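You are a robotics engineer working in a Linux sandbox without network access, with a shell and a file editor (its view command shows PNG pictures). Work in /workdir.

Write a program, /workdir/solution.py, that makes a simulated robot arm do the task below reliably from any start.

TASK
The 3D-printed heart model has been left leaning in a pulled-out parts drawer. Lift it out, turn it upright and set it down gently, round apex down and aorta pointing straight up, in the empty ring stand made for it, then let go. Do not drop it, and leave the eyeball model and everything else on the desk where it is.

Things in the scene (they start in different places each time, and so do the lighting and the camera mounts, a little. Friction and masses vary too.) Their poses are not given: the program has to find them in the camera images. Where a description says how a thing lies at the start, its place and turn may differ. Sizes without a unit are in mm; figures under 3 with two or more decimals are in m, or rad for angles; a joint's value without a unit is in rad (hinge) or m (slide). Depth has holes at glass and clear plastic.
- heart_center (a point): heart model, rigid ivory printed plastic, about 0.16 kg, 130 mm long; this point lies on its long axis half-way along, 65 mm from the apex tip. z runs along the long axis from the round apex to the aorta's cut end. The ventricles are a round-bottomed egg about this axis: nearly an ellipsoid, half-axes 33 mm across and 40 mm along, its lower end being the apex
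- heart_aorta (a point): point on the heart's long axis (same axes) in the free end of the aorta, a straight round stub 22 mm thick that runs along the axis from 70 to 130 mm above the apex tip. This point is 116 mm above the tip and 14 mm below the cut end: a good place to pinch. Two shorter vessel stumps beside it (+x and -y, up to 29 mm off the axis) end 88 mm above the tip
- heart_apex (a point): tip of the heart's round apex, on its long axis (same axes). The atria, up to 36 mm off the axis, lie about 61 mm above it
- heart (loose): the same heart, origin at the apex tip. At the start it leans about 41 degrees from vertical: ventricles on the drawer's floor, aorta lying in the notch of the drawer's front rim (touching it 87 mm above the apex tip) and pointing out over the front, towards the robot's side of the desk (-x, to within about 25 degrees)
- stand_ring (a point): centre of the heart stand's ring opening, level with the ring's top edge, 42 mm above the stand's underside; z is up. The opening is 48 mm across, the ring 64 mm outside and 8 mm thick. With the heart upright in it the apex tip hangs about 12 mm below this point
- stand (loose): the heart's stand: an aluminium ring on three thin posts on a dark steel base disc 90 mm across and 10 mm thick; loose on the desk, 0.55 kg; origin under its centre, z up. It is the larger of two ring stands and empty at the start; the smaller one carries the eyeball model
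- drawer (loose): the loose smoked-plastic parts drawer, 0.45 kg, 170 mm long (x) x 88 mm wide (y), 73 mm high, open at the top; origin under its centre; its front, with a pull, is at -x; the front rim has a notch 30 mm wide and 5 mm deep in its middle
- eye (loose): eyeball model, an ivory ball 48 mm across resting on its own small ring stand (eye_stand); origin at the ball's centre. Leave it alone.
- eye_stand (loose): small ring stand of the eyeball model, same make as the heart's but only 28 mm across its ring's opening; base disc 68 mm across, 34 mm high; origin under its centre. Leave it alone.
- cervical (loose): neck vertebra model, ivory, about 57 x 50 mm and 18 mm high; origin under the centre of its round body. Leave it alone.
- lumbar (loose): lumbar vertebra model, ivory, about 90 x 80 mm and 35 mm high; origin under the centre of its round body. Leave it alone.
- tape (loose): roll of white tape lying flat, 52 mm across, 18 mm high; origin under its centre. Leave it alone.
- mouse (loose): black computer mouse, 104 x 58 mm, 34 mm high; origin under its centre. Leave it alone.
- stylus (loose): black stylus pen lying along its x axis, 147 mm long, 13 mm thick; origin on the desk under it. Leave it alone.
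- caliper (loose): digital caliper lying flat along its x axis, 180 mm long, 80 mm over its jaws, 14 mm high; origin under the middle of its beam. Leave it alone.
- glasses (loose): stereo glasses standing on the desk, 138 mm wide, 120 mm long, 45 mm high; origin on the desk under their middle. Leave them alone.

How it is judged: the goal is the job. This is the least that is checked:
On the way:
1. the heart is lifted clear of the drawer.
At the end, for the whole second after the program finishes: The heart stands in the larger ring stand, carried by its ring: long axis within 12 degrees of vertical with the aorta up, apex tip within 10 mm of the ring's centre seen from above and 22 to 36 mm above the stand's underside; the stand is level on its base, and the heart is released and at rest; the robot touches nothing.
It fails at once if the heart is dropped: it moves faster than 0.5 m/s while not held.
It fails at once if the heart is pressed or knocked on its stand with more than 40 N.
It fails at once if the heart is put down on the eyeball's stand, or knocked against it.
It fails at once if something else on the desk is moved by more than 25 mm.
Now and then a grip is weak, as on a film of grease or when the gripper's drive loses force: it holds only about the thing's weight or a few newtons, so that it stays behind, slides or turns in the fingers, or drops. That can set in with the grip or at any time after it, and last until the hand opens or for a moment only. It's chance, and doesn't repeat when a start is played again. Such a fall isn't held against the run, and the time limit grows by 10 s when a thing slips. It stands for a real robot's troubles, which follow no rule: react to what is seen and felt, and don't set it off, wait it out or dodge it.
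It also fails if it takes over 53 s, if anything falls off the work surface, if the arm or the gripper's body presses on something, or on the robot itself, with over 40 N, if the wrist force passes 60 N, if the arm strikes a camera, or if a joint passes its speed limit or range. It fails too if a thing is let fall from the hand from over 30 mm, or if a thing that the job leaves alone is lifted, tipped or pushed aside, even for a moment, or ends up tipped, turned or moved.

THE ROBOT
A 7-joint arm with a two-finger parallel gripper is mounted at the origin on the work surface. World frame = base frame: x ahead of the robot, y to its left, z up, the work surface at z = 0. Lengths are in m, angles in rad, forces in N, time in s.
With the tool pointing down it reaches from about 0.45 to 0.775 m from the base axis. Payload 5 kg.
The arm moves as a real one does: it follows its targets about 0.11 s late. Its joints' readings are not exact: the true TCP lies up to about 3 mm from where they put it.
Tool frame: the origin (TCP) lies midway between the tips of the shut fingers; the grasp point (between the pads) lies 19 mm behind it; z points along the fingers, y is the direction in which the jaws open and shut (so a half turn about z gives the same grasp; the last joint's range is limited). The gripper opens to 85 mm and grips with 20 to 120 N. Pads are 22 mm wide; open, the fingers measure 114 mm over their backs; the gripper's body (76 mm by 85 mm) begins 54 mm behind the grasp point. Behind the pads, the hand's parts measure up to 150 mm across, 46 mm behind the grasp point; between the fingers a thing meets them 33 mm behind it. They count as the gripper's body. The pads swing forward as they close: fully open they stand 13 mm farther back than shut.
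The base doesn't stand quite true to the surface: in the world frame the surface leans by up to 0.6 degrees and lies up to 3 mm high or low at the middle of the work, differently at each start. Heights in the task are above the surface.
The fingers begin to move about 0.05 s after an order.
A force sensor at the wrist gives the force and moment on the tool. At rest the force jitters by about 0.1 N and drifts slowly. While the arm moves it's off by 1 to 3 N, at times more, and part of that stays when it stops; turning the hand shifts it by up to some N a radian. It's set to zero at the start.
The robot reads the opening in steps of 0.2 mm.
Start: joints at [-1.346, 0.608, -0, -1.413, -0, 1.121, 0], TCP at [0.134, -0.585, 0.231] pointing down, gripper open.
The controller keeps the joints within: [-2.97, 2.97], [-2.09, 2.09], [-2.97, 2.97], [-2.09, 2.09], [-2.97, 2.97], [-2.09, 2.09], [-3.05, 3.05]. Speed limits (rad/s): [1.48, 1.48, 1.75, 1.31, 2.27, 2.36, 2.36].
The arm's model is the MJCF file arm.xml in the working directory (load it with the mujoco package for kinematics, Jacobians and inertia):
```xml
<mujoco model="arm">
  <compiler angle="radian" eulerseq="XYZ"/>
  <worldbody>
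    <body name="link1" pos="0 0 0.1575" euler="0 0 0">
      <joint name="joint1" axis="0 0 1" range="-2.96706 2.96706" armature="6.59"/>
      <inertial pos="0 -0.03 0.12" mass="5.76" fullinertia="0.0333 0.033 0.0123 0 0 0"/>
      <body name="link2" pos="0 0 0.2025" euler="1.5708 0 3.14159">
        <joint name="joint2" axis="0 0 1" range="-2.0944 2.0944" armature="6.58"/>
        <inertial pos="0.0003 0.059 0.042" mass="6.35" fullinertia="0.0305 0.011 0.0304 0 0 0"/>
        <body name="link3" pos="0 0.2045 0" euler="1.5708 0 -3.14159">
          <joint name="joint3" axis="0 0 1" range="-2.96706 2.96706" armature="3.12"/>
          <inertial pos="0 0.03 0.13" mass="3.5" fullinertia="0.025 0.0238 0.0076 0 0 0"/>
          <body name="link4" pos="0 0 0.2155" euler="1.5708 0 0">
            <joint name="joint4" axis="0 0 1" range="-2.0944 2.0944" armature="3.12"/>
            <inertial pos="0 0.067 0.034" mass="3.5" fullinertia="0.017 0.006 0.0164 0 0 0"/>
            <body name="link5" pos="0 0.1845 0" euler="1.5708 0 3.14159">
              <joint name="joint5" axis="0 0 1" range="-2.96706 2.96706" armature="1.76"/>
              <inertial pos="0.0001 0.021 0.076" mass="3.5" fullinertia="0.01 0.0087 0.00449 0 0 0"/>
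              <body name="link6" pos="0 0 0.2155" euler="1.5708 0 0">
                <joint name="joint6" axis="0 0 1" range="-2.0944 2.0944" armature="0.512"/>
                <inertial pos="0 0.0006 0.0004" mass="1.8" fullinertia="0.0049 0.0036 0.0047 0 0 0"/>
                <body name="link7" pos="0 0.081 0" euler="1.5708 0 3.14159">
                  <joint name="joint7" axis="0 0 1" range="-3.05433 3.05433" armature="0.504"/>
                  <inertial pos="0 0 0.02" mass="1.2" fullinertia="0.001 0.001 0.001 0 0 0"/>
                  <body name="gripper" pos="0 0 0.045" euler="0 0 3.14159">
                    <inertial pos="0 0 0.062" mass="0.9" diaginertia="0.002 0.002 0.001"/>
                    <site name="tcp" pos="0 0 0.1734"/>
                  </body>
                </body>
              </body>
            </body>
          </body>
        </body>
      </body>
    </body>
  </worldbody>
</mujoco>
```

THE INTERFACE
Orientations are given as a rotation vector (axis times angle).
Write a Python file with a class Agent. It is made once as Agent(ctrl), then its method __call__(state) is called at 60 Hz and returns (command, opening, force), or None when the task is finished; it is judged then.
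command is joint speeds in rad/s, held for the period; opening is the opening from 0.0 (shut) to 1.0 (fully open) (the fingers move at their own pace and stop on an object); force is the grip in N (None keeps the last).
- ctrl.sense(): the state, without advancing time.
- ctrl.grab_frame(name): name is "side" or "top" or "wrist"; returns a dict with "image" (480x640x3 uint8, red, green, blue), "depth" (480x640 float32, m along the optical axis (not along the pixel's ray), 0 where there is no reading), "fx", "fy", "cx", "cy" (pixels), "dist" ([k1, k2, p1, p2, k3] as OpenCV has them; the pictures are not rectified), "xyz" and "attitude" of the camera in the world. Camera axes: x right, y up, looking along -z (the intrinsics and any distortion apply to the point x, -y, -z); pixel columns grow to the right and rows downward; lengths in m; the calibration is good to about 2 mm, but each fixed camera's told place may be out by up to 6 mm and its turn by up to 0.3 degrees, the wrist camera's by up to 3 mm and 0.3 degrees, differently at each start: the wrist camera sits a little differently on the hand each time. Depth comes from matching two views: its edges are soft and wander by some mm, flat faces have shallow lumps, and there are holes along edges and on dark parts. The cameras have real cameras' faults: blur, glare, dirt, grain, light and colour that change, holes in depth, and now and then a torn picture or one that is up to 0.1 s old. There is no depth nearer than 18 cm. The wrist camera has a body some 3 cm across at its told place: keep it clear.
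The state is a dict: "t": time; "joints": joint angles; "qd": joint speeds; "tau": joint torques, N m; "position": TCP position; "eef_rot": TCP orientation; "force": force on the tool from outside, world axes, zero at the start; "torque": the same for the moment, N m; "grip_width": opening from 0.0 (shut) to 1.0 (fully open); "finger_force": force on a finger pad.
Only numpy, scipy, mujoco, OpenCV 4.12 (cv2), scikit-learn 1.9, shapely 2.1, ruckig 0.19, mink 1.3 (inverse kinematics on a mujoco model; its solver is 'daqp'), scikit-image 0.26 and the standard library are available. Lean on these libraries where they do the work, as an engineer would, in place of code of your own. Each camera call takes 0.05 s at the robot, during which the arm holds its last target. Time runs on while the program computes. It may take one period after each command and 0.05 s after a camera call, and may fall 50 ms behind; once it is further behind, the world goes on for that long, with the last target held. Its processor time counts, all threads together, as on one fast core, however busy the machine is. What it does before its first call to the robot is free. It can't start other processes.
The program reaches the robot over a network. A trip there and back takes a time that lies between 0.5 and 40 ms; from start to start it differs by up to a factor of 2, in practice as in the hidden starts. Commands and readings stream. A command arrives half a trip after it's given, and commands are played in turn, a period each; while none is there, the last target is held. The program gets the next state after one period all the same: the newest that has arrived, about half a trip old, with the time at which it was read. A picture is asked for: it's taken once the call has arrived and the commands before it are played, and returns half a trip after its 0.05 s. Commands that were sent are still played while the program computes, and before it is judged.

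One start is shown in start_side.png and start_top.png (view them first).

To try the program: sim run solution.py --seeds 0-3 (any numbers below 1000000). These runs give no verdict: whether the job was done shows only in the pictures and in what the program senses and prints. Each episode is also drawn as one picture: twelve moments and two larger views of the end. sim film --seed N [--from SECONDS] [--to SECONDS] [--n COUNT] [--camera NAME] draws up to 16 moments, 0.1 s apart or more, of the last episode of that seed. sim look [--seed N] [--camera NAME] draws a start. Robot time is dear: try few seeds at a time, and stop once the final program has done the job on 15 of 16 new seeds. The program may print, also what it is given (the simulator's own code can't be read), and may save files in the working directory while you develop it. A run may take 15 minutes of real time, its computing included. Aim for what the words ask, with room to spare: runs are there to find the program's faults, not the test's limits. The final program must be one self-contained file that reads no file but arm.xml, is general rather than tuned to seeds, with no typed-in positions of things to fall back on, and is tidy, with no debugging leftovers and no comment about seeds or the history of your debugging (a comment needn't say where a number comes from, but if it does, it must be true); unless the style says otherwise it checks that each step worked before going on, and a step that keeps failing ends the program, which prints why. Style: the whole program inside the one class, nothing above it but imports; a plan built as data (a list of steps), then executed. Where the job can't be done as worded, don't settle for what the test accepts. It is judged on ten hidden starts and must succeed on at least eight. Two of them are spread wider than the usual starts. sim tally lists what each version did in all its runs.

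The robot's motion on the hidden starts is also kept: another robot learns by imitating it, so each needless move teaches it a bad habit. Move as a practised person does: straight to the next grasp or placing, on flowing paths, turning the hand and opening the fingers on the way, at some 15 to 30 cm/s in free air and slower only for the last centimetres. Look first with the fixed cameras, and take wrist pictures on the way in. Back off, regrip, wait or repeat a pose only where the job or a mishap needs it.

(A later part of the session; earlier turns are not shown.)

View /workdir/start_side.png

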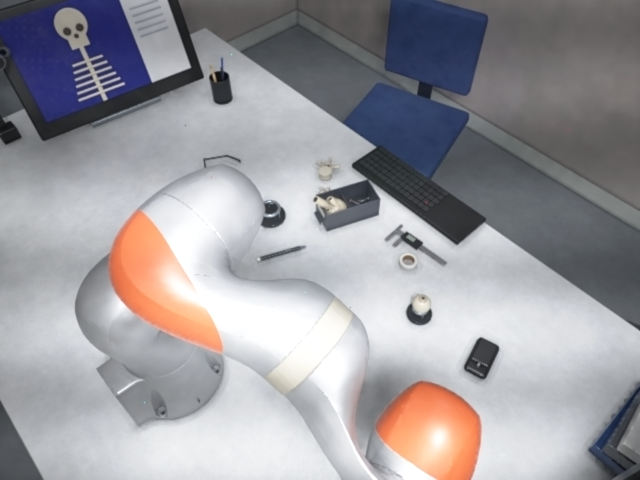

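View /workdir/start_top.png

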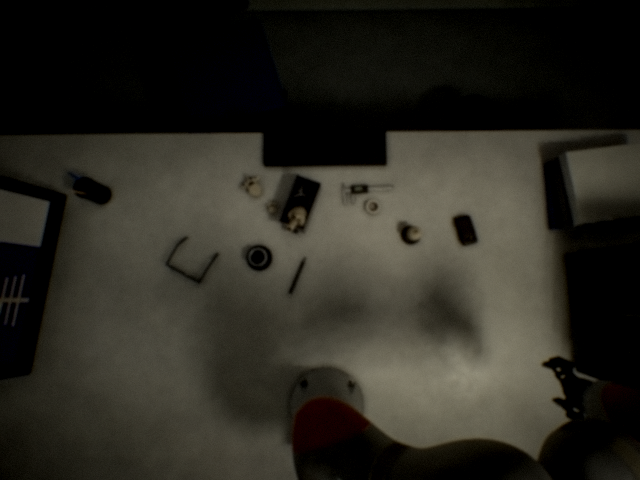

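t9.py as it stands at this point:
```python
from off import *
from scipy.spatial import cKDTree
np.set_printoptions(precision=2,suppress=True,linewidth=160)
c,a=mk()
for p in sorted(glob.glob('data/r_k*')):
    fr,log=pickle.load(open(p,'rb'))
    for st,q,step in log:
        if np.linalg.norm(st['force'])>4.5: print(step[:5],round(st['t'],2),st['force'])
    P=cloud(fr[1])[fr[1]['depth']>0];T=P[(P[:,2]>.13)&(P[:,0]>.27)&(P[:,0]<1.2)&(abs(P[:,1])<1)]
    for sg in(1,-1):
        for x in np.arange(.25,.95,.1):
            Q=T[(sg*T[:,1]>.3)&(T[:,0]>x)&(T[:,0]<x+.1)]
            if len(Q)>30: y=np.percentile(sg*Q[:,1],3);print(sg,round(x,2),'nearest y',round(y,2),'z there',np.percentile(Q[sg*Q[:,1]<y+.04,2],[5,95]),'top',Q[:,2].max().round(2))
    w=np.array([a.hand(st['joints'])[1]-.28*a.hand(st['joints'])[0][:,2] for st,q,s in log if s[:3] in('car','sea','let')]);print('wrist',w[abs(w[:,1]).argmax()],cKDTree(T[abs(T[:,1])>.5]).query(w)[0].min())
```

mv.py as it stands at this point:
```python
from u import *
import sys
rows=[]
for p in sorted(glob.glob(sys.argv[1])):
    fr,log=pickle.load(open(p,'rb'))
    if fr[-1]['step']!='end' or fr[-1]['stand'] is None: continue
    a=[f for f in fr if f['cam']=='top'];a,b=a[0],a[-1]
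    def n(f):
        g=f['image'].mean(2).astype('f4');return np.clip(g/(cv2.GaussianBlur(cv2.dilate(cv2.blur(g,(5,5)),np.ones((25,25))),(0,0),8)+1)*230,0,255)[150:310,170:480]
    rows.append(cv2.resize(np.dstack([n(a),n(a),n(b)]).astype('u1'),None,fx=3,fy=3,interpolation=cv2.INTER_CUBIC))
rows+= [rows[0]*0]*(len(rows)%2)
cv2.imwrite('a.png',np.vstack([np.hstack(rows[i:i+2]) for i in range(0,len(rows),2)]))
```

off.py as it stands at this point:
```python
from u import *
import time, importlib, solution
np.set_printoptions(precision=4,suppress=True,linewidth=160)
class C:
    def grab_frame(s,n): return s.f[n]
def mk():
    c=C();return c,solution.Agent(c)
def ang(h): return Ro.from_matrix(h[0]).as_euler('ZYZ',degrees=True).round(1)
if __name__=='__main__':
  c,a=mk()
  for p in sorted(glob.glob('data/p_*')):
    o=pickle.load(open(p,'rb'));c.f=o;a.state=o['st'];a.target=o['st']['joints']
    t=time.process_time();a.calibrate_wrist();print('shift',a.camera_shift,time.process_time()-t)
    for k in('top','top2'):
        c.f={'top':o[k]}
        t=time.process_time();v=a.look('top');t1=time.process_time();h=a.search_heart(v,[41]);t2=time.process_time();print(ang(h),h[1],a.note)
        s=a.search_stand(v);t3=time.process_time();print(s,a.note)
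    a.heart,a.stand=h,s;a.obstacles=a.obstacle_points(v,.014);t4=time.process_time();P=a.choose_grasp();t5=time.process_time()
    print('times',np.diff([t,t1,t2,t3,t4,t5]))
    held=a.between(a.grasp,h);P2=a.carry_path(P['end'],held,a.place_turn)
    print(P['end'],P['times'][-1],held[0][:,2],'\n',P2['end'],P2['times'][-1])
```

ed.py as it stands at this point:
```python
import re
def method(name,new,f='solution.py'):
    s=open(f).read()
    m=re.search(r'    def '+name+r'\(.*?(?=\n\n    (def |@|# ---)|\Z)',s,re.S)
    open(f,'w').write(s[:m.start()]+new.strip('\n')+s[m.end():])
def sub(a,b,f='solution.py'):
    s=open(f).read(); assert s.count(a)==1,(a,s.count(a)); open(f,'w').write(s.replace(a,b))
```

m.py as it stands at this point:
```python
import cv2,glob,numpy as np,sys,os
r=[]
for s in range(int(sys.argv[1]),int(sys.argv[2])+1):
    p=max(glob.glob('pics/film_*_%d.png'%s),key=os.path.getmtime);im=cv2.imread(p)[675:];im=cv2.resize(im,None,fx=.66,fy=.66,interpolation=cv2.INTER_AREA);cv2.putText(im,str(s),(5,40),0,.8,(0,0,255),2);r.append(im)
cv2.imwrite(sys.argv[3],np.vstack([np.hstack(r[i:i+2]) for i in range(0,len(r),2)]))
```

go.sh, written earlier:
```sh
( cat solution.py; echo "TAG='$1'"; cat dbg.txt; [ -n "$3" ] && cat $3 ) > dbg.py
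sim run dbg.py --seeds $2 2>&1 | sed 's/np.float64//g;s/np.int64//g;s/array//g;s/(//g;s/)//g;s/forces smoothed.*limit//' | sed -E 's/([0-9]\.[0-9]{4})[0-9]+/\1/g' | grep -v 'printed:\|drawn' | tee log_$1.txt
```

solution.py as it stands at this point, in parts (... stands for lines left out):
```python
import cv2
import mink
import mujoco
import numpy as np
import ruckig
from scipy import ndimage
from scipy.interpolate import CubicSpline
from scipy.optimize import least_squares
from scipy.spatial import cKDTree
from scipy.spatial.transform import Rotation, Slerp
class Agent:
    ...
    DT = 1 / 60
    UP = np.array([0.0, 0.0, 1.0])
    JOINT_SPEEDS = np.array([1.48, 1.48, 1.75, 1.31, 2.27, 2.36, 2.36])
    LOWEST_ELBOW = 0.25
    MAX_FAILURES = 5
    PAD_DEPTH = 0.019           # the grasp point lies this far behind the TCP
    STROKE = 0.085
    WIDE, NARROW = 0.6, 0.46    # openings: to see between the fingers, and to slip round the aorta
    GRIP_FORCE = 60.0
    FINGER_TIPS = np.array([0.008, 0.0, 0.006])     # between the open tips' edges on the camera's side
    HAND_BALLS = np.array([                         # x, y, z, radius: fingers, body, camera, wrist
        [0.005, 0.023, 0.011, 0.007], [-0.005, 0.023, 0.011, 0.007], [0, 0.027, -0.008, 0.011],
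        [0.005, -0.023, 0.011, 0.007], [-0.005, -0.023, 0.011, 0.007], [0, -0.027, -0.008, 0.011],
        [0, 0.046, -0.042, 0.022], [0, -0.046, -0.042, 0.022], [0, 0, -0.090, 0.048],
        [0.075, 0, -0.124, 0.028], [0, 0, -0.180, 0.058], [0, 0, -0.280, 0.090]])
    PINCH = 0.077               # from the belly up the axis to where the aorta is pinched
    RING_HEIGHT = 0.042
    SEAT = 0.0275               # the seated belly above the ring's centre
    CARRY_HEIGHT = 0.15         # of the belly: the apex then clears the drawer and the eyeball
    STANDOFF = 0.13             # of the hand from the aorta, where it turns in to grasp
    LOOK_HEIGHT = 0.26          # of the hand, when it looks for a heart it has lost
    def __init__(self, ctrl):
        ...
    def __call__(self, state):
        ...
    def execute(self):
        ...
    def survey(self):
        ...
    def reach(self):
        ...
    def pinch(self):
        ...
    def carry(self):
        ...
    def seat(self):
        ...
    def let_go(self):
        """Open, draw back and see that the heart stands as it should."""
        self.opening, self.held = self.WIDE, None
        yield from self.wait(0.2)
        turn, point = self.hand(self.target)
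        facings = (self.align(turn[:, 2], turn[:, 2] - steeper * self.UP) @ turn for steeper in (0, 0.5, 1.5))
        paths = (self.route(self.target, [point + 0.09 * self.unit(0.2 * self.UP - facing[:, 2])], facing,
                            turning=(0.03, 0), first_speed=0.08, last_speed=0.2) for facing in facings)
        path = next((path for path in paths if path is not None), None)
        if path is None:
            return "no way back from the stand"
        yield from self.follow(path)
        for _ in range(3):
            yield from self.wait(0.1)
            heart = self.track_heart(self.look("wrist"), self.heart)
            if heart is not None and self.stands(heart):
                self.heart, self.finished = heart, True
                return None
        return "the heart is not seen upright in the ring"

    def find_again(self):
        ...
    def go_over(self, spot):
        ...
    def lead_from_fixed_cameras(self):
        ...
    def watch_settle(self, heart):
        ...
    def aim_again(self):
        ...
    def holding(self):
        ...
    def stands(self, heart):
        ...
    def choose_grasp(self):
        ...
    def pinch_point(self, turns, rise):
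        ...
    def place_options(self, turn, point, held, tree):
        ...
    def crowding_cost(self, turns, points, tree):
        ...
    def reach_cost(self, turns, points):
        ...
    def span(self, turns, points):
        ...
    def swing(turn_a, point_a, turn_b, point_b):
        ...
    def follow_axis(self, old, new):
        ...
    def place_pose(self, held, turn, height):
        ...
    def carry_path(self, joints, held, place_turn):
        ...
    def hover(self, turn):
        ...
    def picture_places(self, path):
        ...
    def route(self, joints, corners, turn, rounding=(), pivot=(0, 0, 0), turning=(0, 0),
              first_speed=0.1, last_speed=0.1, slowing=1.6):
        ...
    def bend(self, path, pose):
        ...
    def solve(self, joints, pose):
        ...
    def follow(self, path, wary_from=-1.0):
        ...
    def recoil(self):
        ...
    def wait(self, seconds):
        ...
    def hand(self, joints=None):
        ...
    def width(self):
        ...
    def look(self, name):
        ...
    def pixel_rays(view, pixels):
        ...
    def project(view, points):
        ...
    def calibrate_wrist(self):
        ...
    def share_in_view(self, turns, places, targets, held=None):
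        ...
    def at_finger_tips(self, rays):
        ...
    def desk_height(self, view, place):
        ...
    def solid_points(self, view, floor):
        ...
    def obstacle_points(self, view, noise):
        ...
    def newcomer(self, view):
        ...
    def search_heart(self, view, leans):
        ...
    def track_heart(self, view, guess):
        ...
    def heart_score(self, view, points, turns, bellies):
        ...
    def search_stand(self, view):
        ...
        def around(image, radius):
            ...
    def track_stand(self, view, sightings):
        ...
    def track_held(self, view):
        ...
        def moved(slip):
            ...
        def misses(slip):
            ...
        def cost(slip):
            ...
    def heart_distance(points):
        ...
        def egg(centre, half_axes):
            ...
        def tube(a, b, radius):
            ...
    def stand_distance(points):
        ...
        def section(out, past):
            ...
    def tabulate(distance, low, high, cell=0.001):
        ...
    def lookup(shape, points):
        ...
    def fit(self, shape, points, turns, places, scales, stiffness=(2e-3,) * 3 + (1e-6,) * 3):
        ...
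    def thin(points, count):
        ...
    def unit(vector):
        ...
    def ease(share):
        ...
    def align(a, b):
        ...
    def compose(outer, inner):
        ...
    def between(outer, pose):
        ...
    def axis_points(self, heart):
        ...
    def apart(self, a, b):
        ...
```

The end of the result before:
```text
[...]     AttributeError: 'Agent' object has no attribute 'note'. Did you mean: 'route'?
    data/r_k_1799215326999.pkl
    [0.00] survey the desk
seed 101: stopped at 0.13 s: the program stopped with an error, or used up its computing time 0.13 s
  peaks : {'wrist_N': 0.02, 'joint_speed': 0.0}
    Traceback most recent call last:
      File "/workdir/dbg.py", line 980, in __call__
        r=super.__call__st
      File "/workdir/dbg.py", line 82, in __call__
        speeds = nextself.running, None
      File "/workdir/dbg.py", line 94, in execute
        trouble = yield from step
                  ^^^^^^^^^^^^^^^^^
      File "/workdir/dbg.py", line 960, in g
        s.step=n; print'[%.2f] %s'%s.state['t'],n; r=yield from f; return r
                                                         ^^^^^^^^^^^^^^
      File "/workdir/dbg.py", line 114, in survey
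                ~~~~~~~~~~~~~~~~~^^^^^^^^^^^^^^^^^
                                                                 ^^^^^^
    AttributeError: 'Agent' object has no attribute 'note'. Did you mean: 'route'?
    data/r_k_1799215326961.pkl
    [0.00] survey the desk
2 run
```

```bash
cd /workdir; sed -i 's/s.fr=\[\]; s.log/s.note=0; s.fr=[]; s.log/' dbg.txt; bash go.sh k 113,101 | grep -v 'search\|stand None'; python t9.py
```

```text
seed 113: ran 13.4 s, 0.26 s of it while the program computed
  peaks : {'wrist_N': 6.6, 'joint_speed': 0.55}
    data/r_k_1799215337240.pkl
    [0.00] survey the desk
    [0.02] reach for the aorta
       heart [-170.6,   41.6,  174.7], [473.2, -10.8,  42. ] 0
       heart [-170.7,   41.9,  174.8], [473.5, -11.6,  42.1] 0
    [4.53] pinch the aorta
    [4.86] carry the heart to its stand
       held 50.0, [59. , -0. , 49.5] was 50.0 [59.  -0.  49.5] None
    [8.77] seat the heart
       held 50.0, [59. , -0. , 49.5] was 50.0 [59.  -0.  49.5] None
    [10.57] let go
       heart [99.7,  0.6, -2.3], [510.2, 366.1,  72.5] 
    11.9 s: the heart stands in its ring, 0.6 degrees from vertical.
seed 101: ran 11.24 s, 0.29 s of it while the program computed
  peaks : {'wrist_N': 7.48, 'joint_speed': 0.64}
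    data/r_k_1799215337277.pkl
    [0.00] survey the desk
    [0.02] reach for the aorta
       heart [156.1,  42.1, 174. ], [ 601.3, -114.9,   37.2] 0
       heart [156.4,  42.4, 174.5], [ 601.8, -115.2,   37.5] 0
    [4.46] pinch the aorta
    [4.79] carry the heart to its stand
       held 30.0, [38.5,  0. , 66.7] was 30.0 [38.5  0.  66.7] None
       held 30.0, [38.5,  0. , 66.7] was 30.0 [38.5  0.  66.7] None
    [7.87] seat the heart
       held 30.0, [38.5,  0. , 66.7] was 30.0 [38.5  0.  66.7] None
    [8.43] let go
       heart [-31.4,   0.3, -12.6], [ 517.5, -210.7,   68.7] 
    9.8 s: the heart stands in its ring, 0.3 degrees from vertical.
2 run
reach 2.88 [-0.71  5.48 -0.33]
reach 2.9 [-0.45  4.54  0.22]
reach 3.17 [-1.58  5.   -2.73]
seat  9.05 [-2.2  -1.32  4.41]
seat  9.07 [-2.11 -1.26  5.06]
seat  9.08 [-2.13 -1.43  5.28]
seat  9.1 [-2.19 -1.44  5.48]
seat  9.12 [-2.21 -1.4   5.95]
seat  9.13 [-2.22 -1.52  6.37]
seat  9.15 [-2.33 -1.5   6.2 ]
seat  9.17 [-2.3  -1.57  6.36]
seat  9.18 [-2.26 -1.68  6.43]
seat  9.2 [-2.14 -1.57  6.25]
seat  9.22 [-2.04 -1.61  6.09]
seat  9.23 [-2.02 -1.68  6.1 ]
seat  9.25 [-2.03 -1.62  5.79]
seat  9.27 [-2.01 -1.68  4.06]
let g 10.64 [-0.29  0.08  5.05]
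let g 10.66 [-0.27  0.03  5.21]
let g 10.68 [-0.32  0.06  5.39]
1 0.25 nearest y 0.95 z there [0.13 0.2 ] top 0.2
1 0.35 nearest y 0.94 z there [0.14 0.22] top 0.23
1 0.45 nearest y 0.93 z there [0.14 0.23] top 0.25
1 0.55 nearest y 0.92 z there [0.14 0.24] top 0.27
1 0.65 nearest y 0.91 z there [0.14 0.24] top 0.28
-1 0.25 nearest y 0.87 z there [0.13 0.22] top 0.22
-1 0.45 nearest y 0.83 z there [0.14 0.29] top 0.29
wrist [0.45 0.63 0.4 ] 0.3708714924256753
seat  8.4 [-0.37  0.05  5.19]
seat  8.42 [-0.43 -0.23  6.16]
let g 8.43 [-0.54 -0.72  6.71]
let g 8.51 [-1.31 -1.45  7.86]
let g 8.53 [-1.38 -1.39  7.68]
let g 8.54 [-1.36 -1.42  7.82]
let g 8.56 [-0.82 -1.17  4.32]
1 0.25 nearest y 0.95 z there [0.13 0.17] top 0.18
1 0.35 nearest y 0.94 z there [0.13 0.19] top 0.19
1 0.45 nearest y 0.93 z there [0.13 0.21] top 0.22
1 0.55 nearest y 0.92 z there [0.14 0.22] top 0.24
1 0.65 nearest y 0.91 z there [0.13 0.23] top 0.24
-1 0.25 nearest y 0.87 z there [0.13 0.19] top 0.2
-1 0.45 nearest y 0.82 z there [0.14 0.27] top 0.27
wrist [ 0.66 -0.32  0.47] 0.5583576308241965
```

```bash
cd /workdir; sim tally | tail -8; mkdir -p /tmp/scratch; for f in *; do case $f in solution.py|arm.xml|start_*.png|pics) ;; *) mv $f /tmp/scratch/;; esac; done; ls; grep -n -i 'seed\|note\b\|todo\|debug\|open(' solution.py; python -c "import solution; solution.Agent(None); print('ok')"; rm -rf __pycache__
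```

```text
version 8, dbg.py: 2 runs, on seeds 9-10; peak wrist force 43 N, highest fall 80 mm, largest shift of a thing to be left alone 0 mm
version 9, dbg.py: 1 runs, on seeds 11; peak wrist force 9 N, highest fall 0 mm, largest shift of a thing to be left alone 1 mm
version 10, dbg.py: 4 runs, on seeds 20-23; peak wrist force 49 N, highest fall 93 mm, largest shift of a thing to be left alone 2 mm
version 11, dbg.py: 6 runs, on seeds 22,24-28; peak wrist force 28 N, highest fall 85 mm, largest shift of a thing to be left alone 20 mm
version 12, dbg.py: 2 runs, on seeds 24,26; peak wrist force 9 N, highest fall 85 mm, largest shift of a thing to be left alone 44 mm
version 13, solution.py as it stands: 16 runs, on seeds 100-115; peak wrist force 10 N, highest fall 0 mm, largest shift of a thing to be left alone 1 mm
version 14, dbg.py: 2 runs, on seeds 101,113; peak wrist force 0 N, highest fall 0 mm, largest shift of a thing to be left alone 0 mm
version 15, dbg.py: 2 runs, on seeds 101,113; peak wrist force 8 N, highest fall 0 mm, largest shift of a thing to be left alone 0 mm
arm.xml
pics
solution.py
start_side.png
start_top.png
301:        """Follow the heart until it lies still, then take note of it and of what is round it."""
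ok
```

```bash
cd /workdir; for s in 24 26; do sim film --seed $s --from 4 --to 22 --n 16 --camera top; done; cd /tmp/scratch; python mv.py 'data/r_j*'; cp a.png j.png; python mv.py 'data/r_i*'; python -c "
import cv2,numpy as np;cv2.imwrite('a.png',np.vstack([cv2.imread('j.png'),cv2.imread('a.png')]))"; ls -t /workdir/pics | head -2
```

View /tmp/scratch/a.png

```text
picture: /workdir/pics/part_2_24.png
picture: /workdir/pics/part_3_26.png
part_3_26.png
part_2_24.png
```

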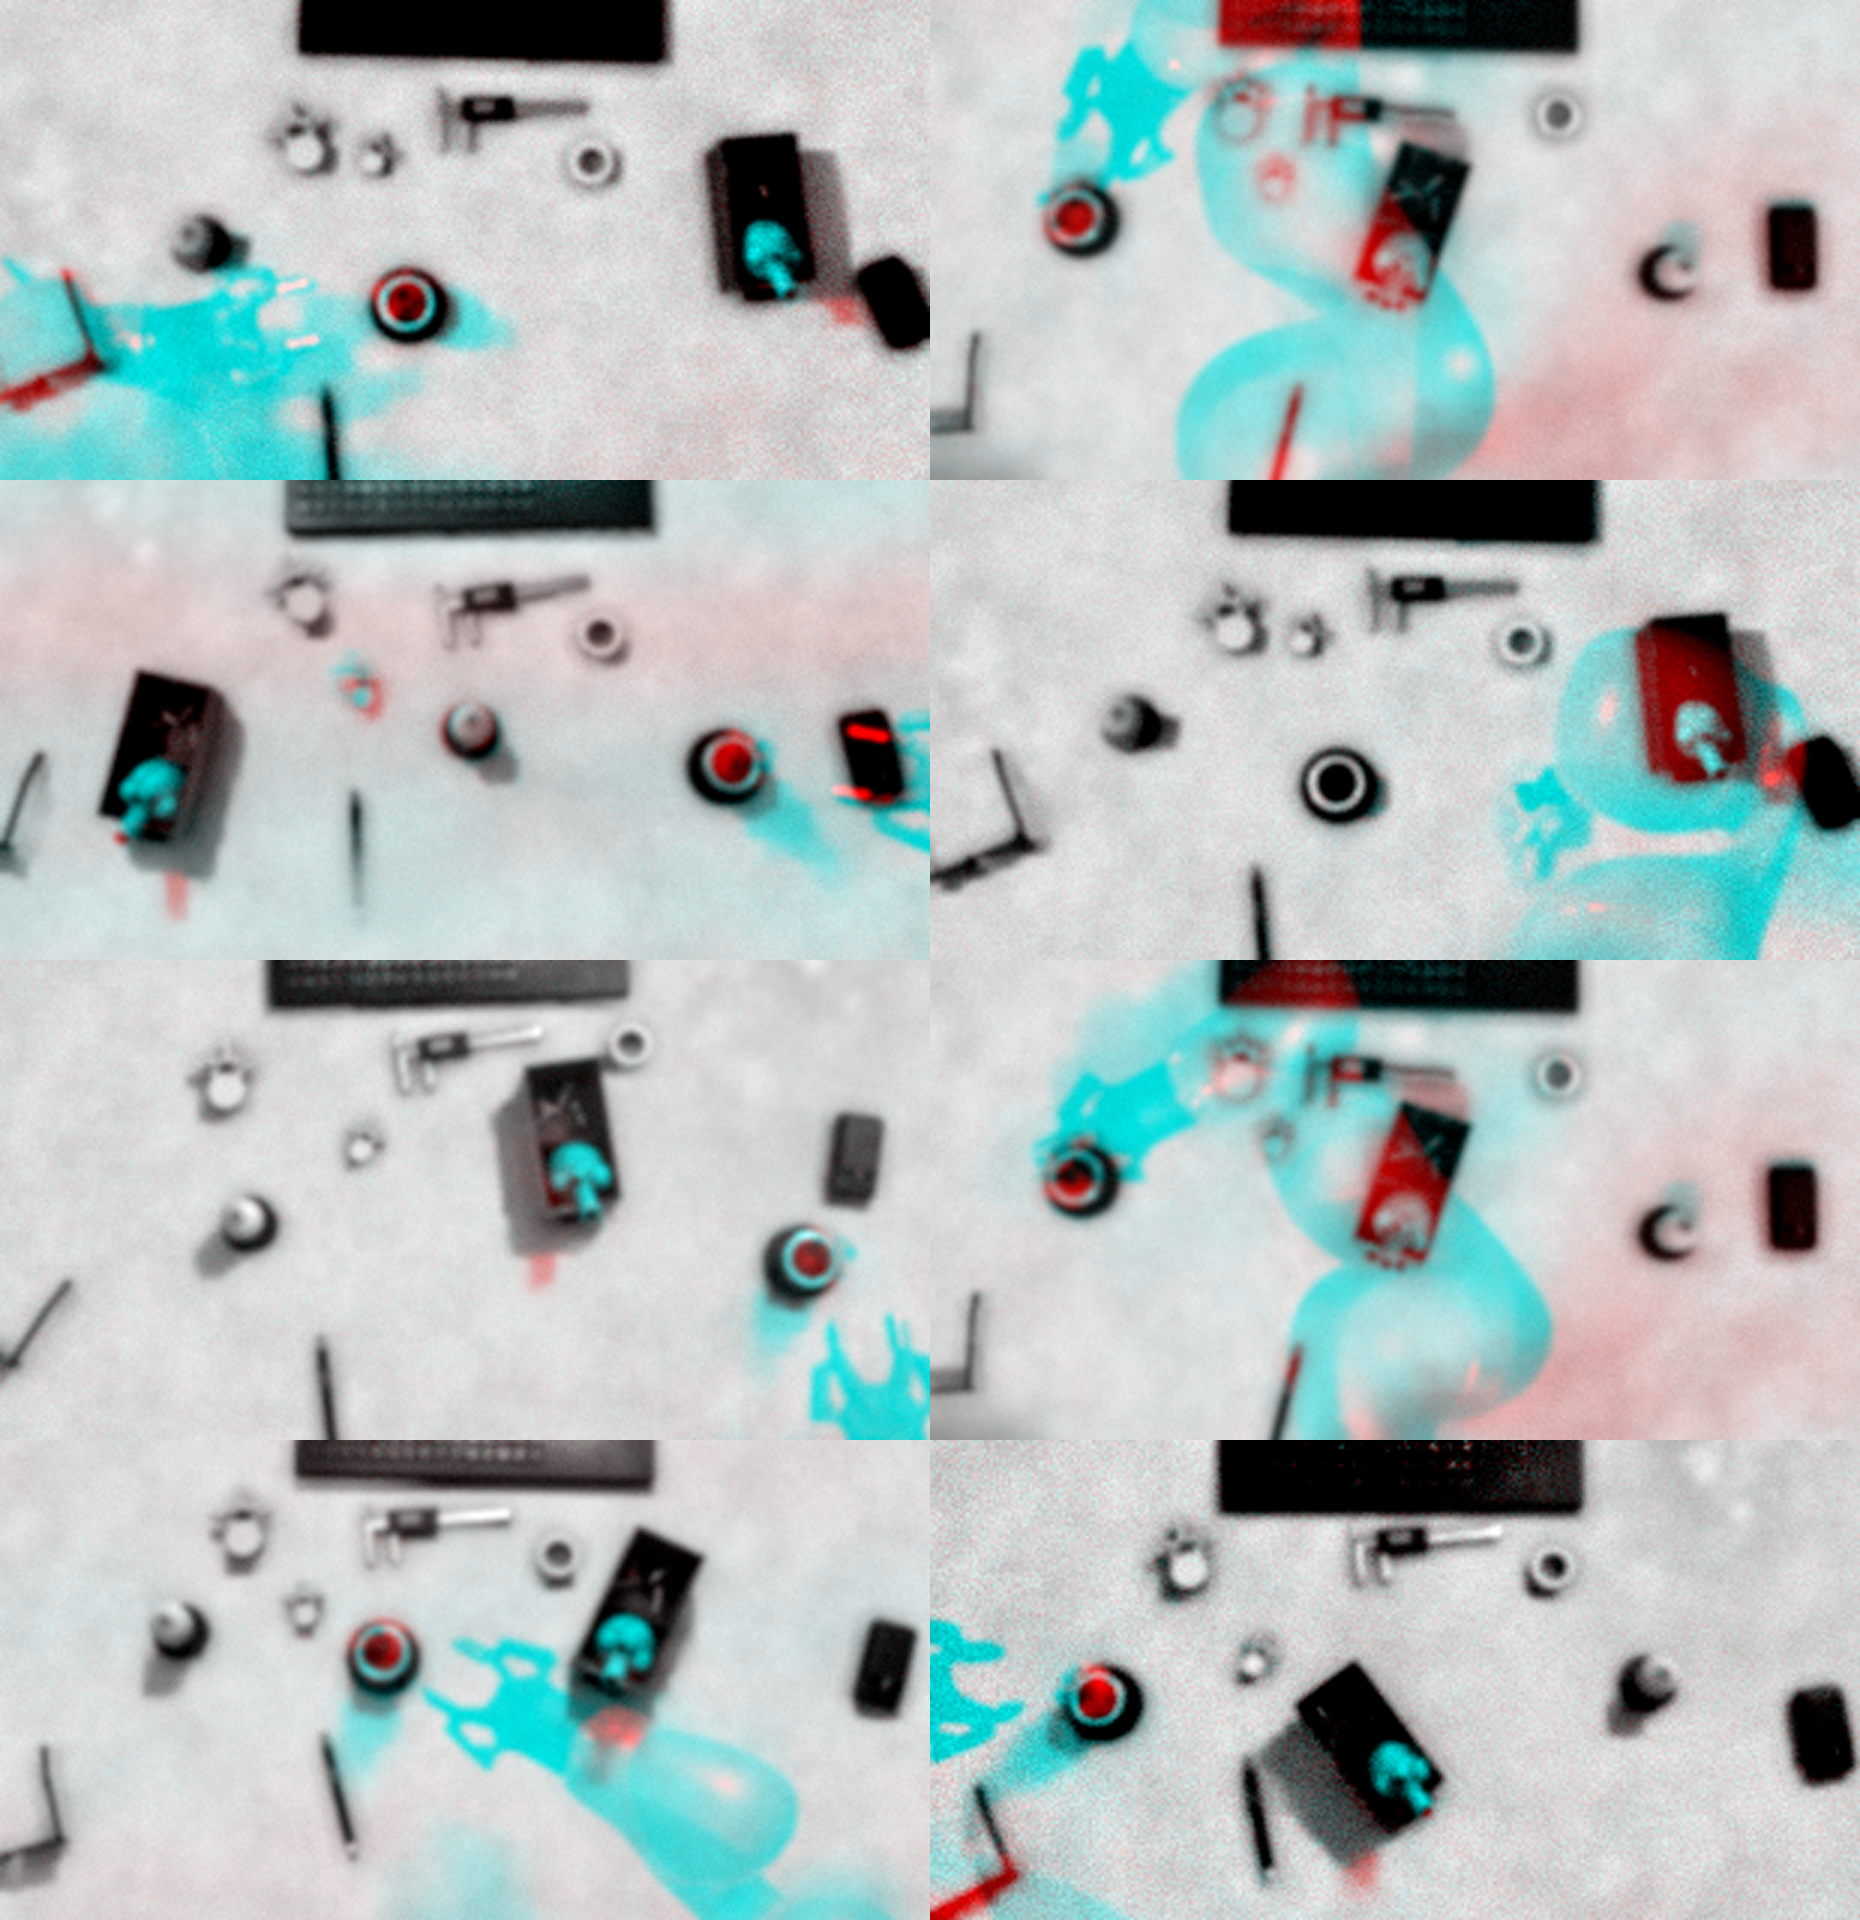

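```bash
cd /workdir; sim film --seed 24 --from 14.5 --to 19 --n 8 --camera side; cp pics/$(ls -t pics | head -1) /tmp/scratch/b.png; cd /tmp/scratch; ln -sf /workdir/solution.py /workdir/arm.xml .; python - <<'E'
from off import *
c,a=mk()
fr,log=pickle.load(open(glob.glob('data/*027606*')[0],'rb'))
P=cloud(fr[1])[fr[1]['depth']>0];G=P[(P[:,2]>.025)&(P[:,2]<.07)&(P[:,1]>.33)&(P[:,1]<.65)&(P[:,0]>.25)&(P[:,0]<.7)];print(len(G),G.min(0),G.max(0))
for st,q,s in log[::15]:
    if st['t']>14.5:
        h=a.hand(st['joints']);w=h[1]-.28*h[0][:,2];print(s[:4],round(st['t'],1),w,np.linalg.norm(G-w,axis=1).min().round(3),a.arm.data.body('link4').xpos)
E
```

View /tmp/scratch/b.png

```text
picture: /workdir/pics/part_4_24.png
154 [0.3897 0.3302 0.025 ] [0.6124 0.5983 0.0694]
carr 14.5 [0.5531 0.2567 0.296 ] 0.24 [0.3111 0.153  0.5971]
carr 14.8 [0.5157 0.3107 0.2364] 0.175 [0.3091 0.2012 0.5608]
carr 15.0 [0.4698 0.3484 0.1776] 0.144 [0.3001 0.2436 0.5242]
carr 15.4 [0.4499 0.3626 0.1419] 0.133 [0.2982 0.2617 0.4978]
carr 15.6 [0.4493 0.3634 0.1241] 0.119 [0.3023 0.2646 0.4826]
carr 15.9 [0.4493 0.3634 0.11  ] 0.11 [0.3055 0.2663 0.4703]
carr 16.1 [0.4492 0.3633 0.1026] 0.106 [0.3071 0.2671 0.4638]
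seat 16.4 [0.4492 0.3634 0.101 ] 0.105 [0.3079 0.2667 0.4624]
seat 16.6 [0.4493 0.3631 0.0989] 0.104 [0.3098 0.2651 0.4606]
seat 16.9 [0.4494 0.3618 0.0972] 0.104 [0.3116 0.2634 0.4595]
seat 17.1 [0.4496 0.3604 0.0957] 0.104 [0.3133 0.2619 0.4585]
seat 17.4 [0.4495 0.3603 0.0959] 0.104 [0.3141 0.2607 0.4587]
let  17.7 [0.4494 0.3604 0.0959] 0.104 [0.3145 0.2603 0.4587]
let  18.0 [0.4493 0.3627 0.0959] 0.102 [0.314  0.2611 0.4582]
let  18.2 [0.4332 0.3812 0.0965] 0.087 [0.3044 0.2719 0.459 ]
let  18.5 [0.4328 0.4221 0.0975] 0.062 [0.2955 0.2854 0.4473]
let  18.7 [0.4315 0.4474 0.0982] 0.057 [0.2895 0.2938 0.439 ]
```

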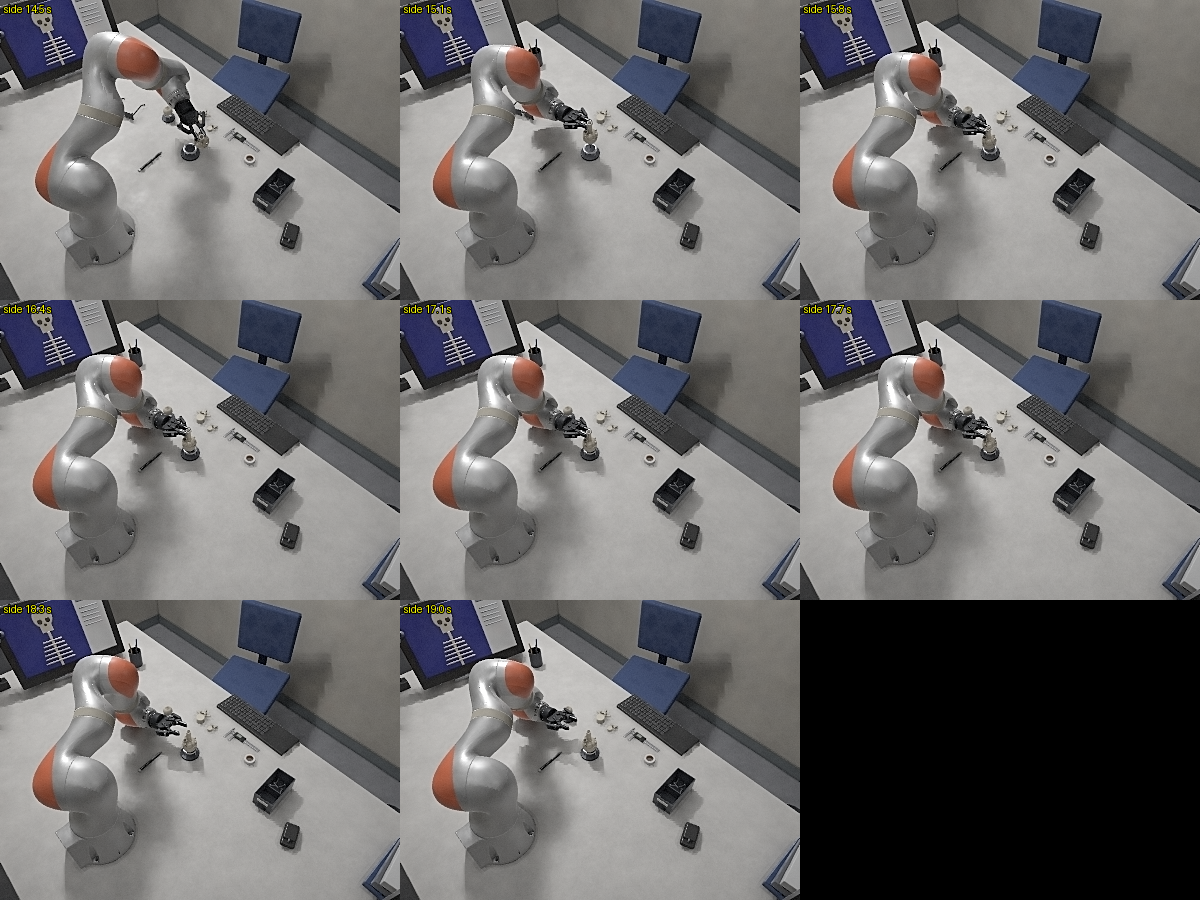

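```bash
cd /workdir; PYTHONDONTWRITEBYTECODE=1 PYTHONPATH=/tmp/scratch python - <<'E'
from ed import *
sub('''        facings = (self.align(turn[:, 2], turn[:, 2] - steeper * self.UP) @ turn for steeper in (0, 0.5, 1.5))
''','''        # A flat hand tips down as it goes, so that its wrist rises instead of sweeping over the desk.
        tippings = (0, 0.5, 1.5) if turn[2, 2] < -0.55 else (1.0, 2.0, 0.6)
        facings = (self.align(turn[:, 2], turn[:, 2] - tipping * self.UP) @ turn for tipping in tippings)
''')
E
mkdir -p data; cp /tmp/scratch/dbg.txt .; bash /tmp/scratch/go.sh l 24 /tmp/scratch/x2d.txt | grep -v '    search\|    stand\|    heart'; sim tally | tail -1; sim run solution.py --seeds 200-207 | sed 's/(forces smoothed.*limit)//' | grep -v 'printed\|drawn'
```

```text
seed 24: ran 20.73 s, 0.61 s of it while the program computed
  peaks : {'wrist_N': 8.24, 'joint_speed': 0.62}
    data/r_l_1799215456248.pkl
    [0.00] survey the desk
    [0.02] reach for the aorta
    [3.70] pinch the aorta
    [4.03] carry the heart to its stand
    6.1 s: could not carry the heart to its stand: the heart slipped out of the fingers
    [6.12] find the heart again
    [7.28] reach for the aorta
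    [11.47] pinch the aorta
    [11.82] carry the heart to its stand
       held 100.0, [74.4,  0. ,  1.6] was 100.0 [74.4  0.   1.6] None
       held 100.0, [74.4,  0. ,  1.6] was 100.0 [74.4  0.   1.6] None
    [16.18] seat the heart
       held 100.0, [74.4,  0. ,  1.6] was 100.0 [74.4  0.   1.6] None
    [17.39] let go
    19.3 s: the heart stands in its ring, 2.0 degrees from vertical.
1 run
The program as it stands hasn't run.
seed 200: ran (12.92 s, 0.28 s of it while the program computed)
  peaks : {'wrist_N': 9.62, 'joint_speed': 0.65}
    11.6 s: the heart stands in its ring, 0.2 degrees from vertical.
seed 201: ran (12.6 s, 0.26 s of it while the program computed)
  peaks : {'wrist_N': 6.44, 'joint_speed': 0.65}
    11.2 s: the heart stands in its ring, 0.5 degrees from vertical.
seed 202: ran (12.08 s, 0.28 s of it while the program computed)
  peaks : {'wrist_N': 6.69, 'joint_speed': 0.65}
    10.7 s: the heart stands in its ring, 0.9 degrees from vertical.
seed 203: ran (11.95 s, 0.17 s of it while the program computed)
  peaks : {'wrist_N': 6.0, 'joint_speed': 0.65}
    10.6 s: the heart stands in its ring, 0.4 degrees from vertical.
seed 204: ran (11.66 s, 0.25 s of it while the program computed)
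  peaks : {'wrist_N': 5.71, 'joint_speed': 0.58}
    10.3 s: the heart stands in its ring, 0.2 degrees from vertical.
seed 205: ran (15.12 s, 0.27 s of it while the program computed)
  peaks : {'wrist_N': 9.68, 'joint_speed': 0.57}
    13.8 s: the heart stands in its ring, 0.3 degrees from vertical.
seed 206: ran (12.62 s, 0.27 s of it while the program computed)
  peaks : {'wrist_N': 7.87, 'joint_speed': 0.54}
    11.3 s: the heart stands in its ring, 0.4 degrees from vertical.
seed 207: ran (12.89 s, 0.26 s of it while the program computed)
  peaks : {'wrist_N': 6.98, 'joint_speed': 0.65}
    11.5 s: the heart stands in its ring, 0.5 degrees from vertical.
8 run
```

```bash
cd /workdir; sim run solution.py --seeds 208-215 | sed 's/(forces smoothed.*limit)//' | grep -v 'printed\|drawn'; sim tally | tail -3; python /tmp/scratch/m.py 200 215 /tmp/scratch/a.png; rm -rf data dbg.txt dbg.py log_l.txt __pycache__; ls
```

View /tmp/scratch/a.png

```text
seed 208: ran (11.62 s, 0.29 s of it while the program computed)
  peaks : {'wrist_N': 8.92, 'joint_speed': 0.65}
    10.3 s: the heart stands in its ring, 0.8 degrees from vertical.
seed 209: ran (11.72 s, 0.22 s of it while the program computed)
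  peaks : {'wrist_N': 7.7, 'joint_speed': 0.65}
    10.4 s: the heart stands in its ring, 0.8 degrees from vertical.
seed 210: ran (11.4 s, 0.24 s of it while the program computed)
  peaks : {'wrist_N': 6.38, 'joint_speed': 0.58}
    10.0 s: the heart stands in its ring, 0.3 degrees from vertical.
seed 211: ran (12.57 s, 0.29 s of it while the program computed)
  peaks : {'wrist_N': 9.7, 'joint_speed': 0.65}
    11.2 s: the heart stands in its ring, 0.9 degrees from vertical.
seed 212: ran (11.39 s, 0.28 s of it while the program computed)
  peaks : {'wrist_N': 8.6, 'joint_speed': 0.63}
    10.0 s: the heart stands in its ring, 0.3 degrees from vertical.
seed 213: ran (14.75 s, 0.28 s of it while the program computed)
  peaks : {'wrist_N': 7.88, 'joint_speed': 0.41}
    13.4 s: the heart stands in its ring, 0.5 degrees from vertical.
seed 214: ran (13.08 s, 0.23 s of it while the program computed)
  peaks : {'wrist_N': 5.58, 'joint_speed': 0.65}
    11.7 s: the heart stands in its ring, 0.4 degrees from vertical.
seed 215: ran (13.19 s, 0.3 s of it while the program computed)
  peaks : {'wrist_N': 9.2, 'joint_speed': 0.48}
    11.8 s: the heart stands in its ring, 0.9 degrees from vertical.
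8 run
version 15, dbg.py: 2 runs, on seeds 101,113; peak wrist force 8 N, highest fall 0 mm, largest shift of a thing to be left alone 0 mm
version 16, dbg.py: 1 runs, on seeds 24; peak wrist force 8 N, highest fall 85 mm, largest shift of a thing to be left alone 0 mm
version 17, solution.py as it stands: 16 runs, on seeds 200-215; peak wrist force 10 N, highest fall 0 mm, largest shift of a thing to be left alone 1 mm
arm.xml
pics
solution.py
start_side.png
start_top.png
```

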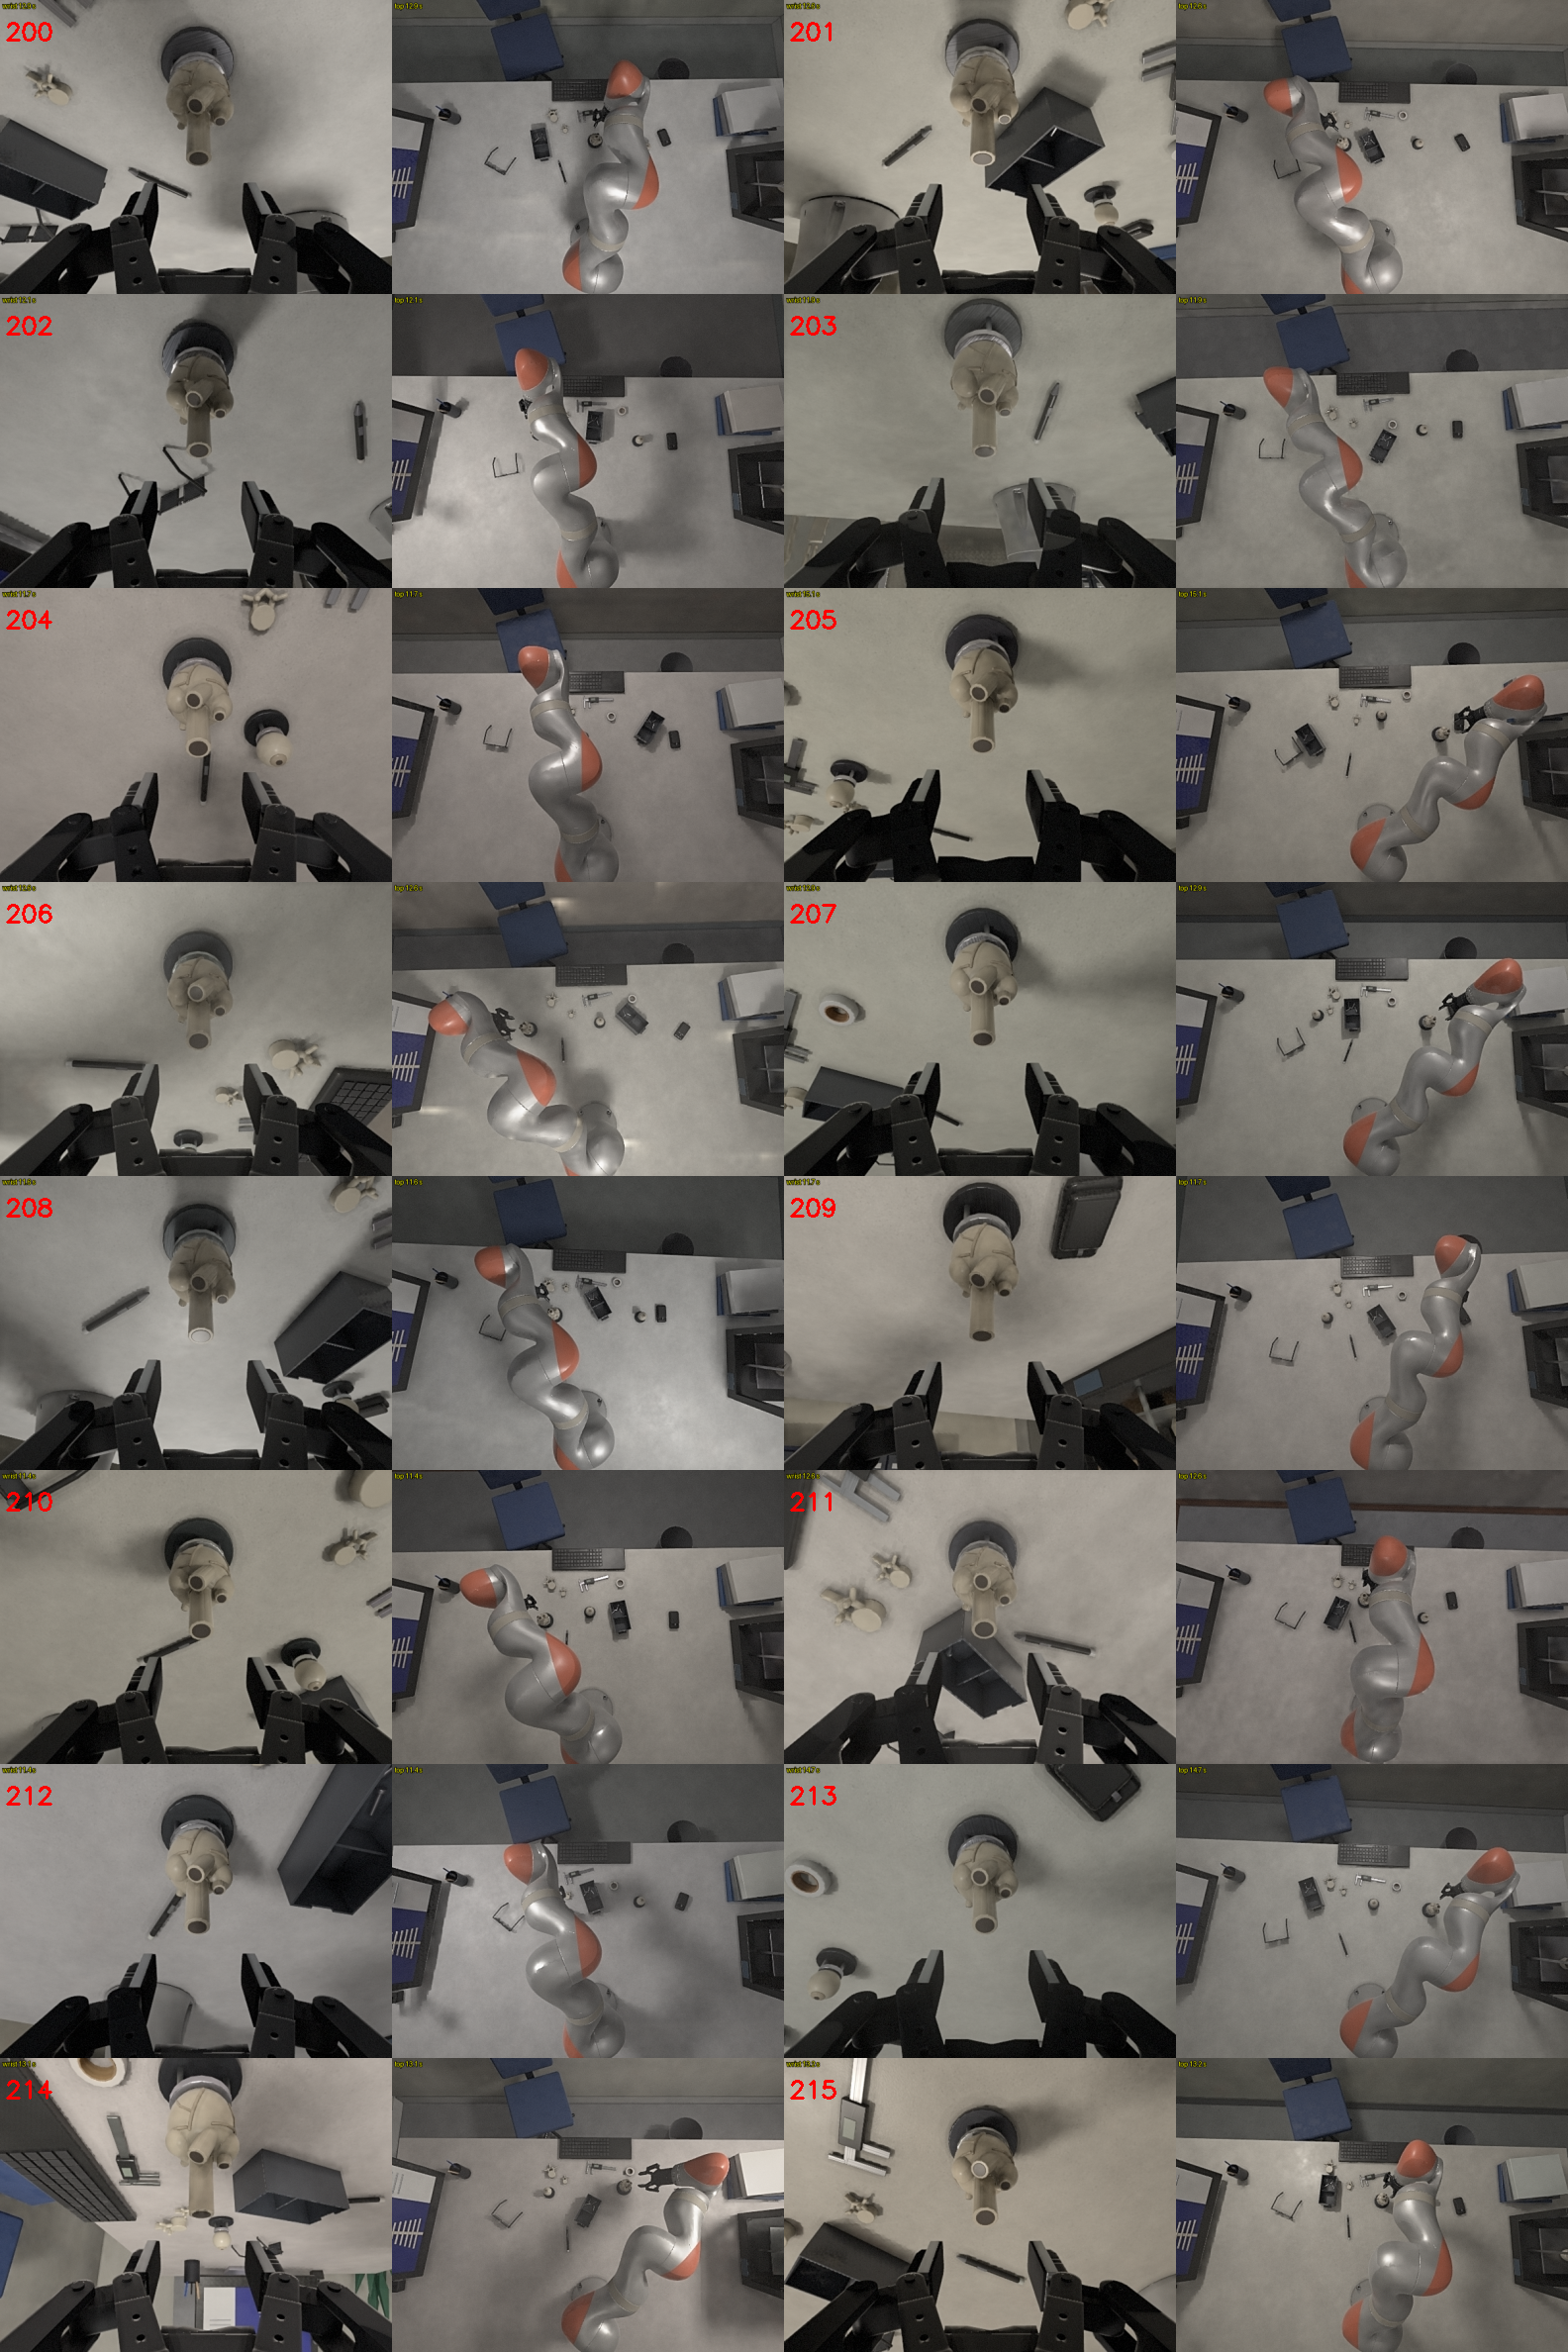

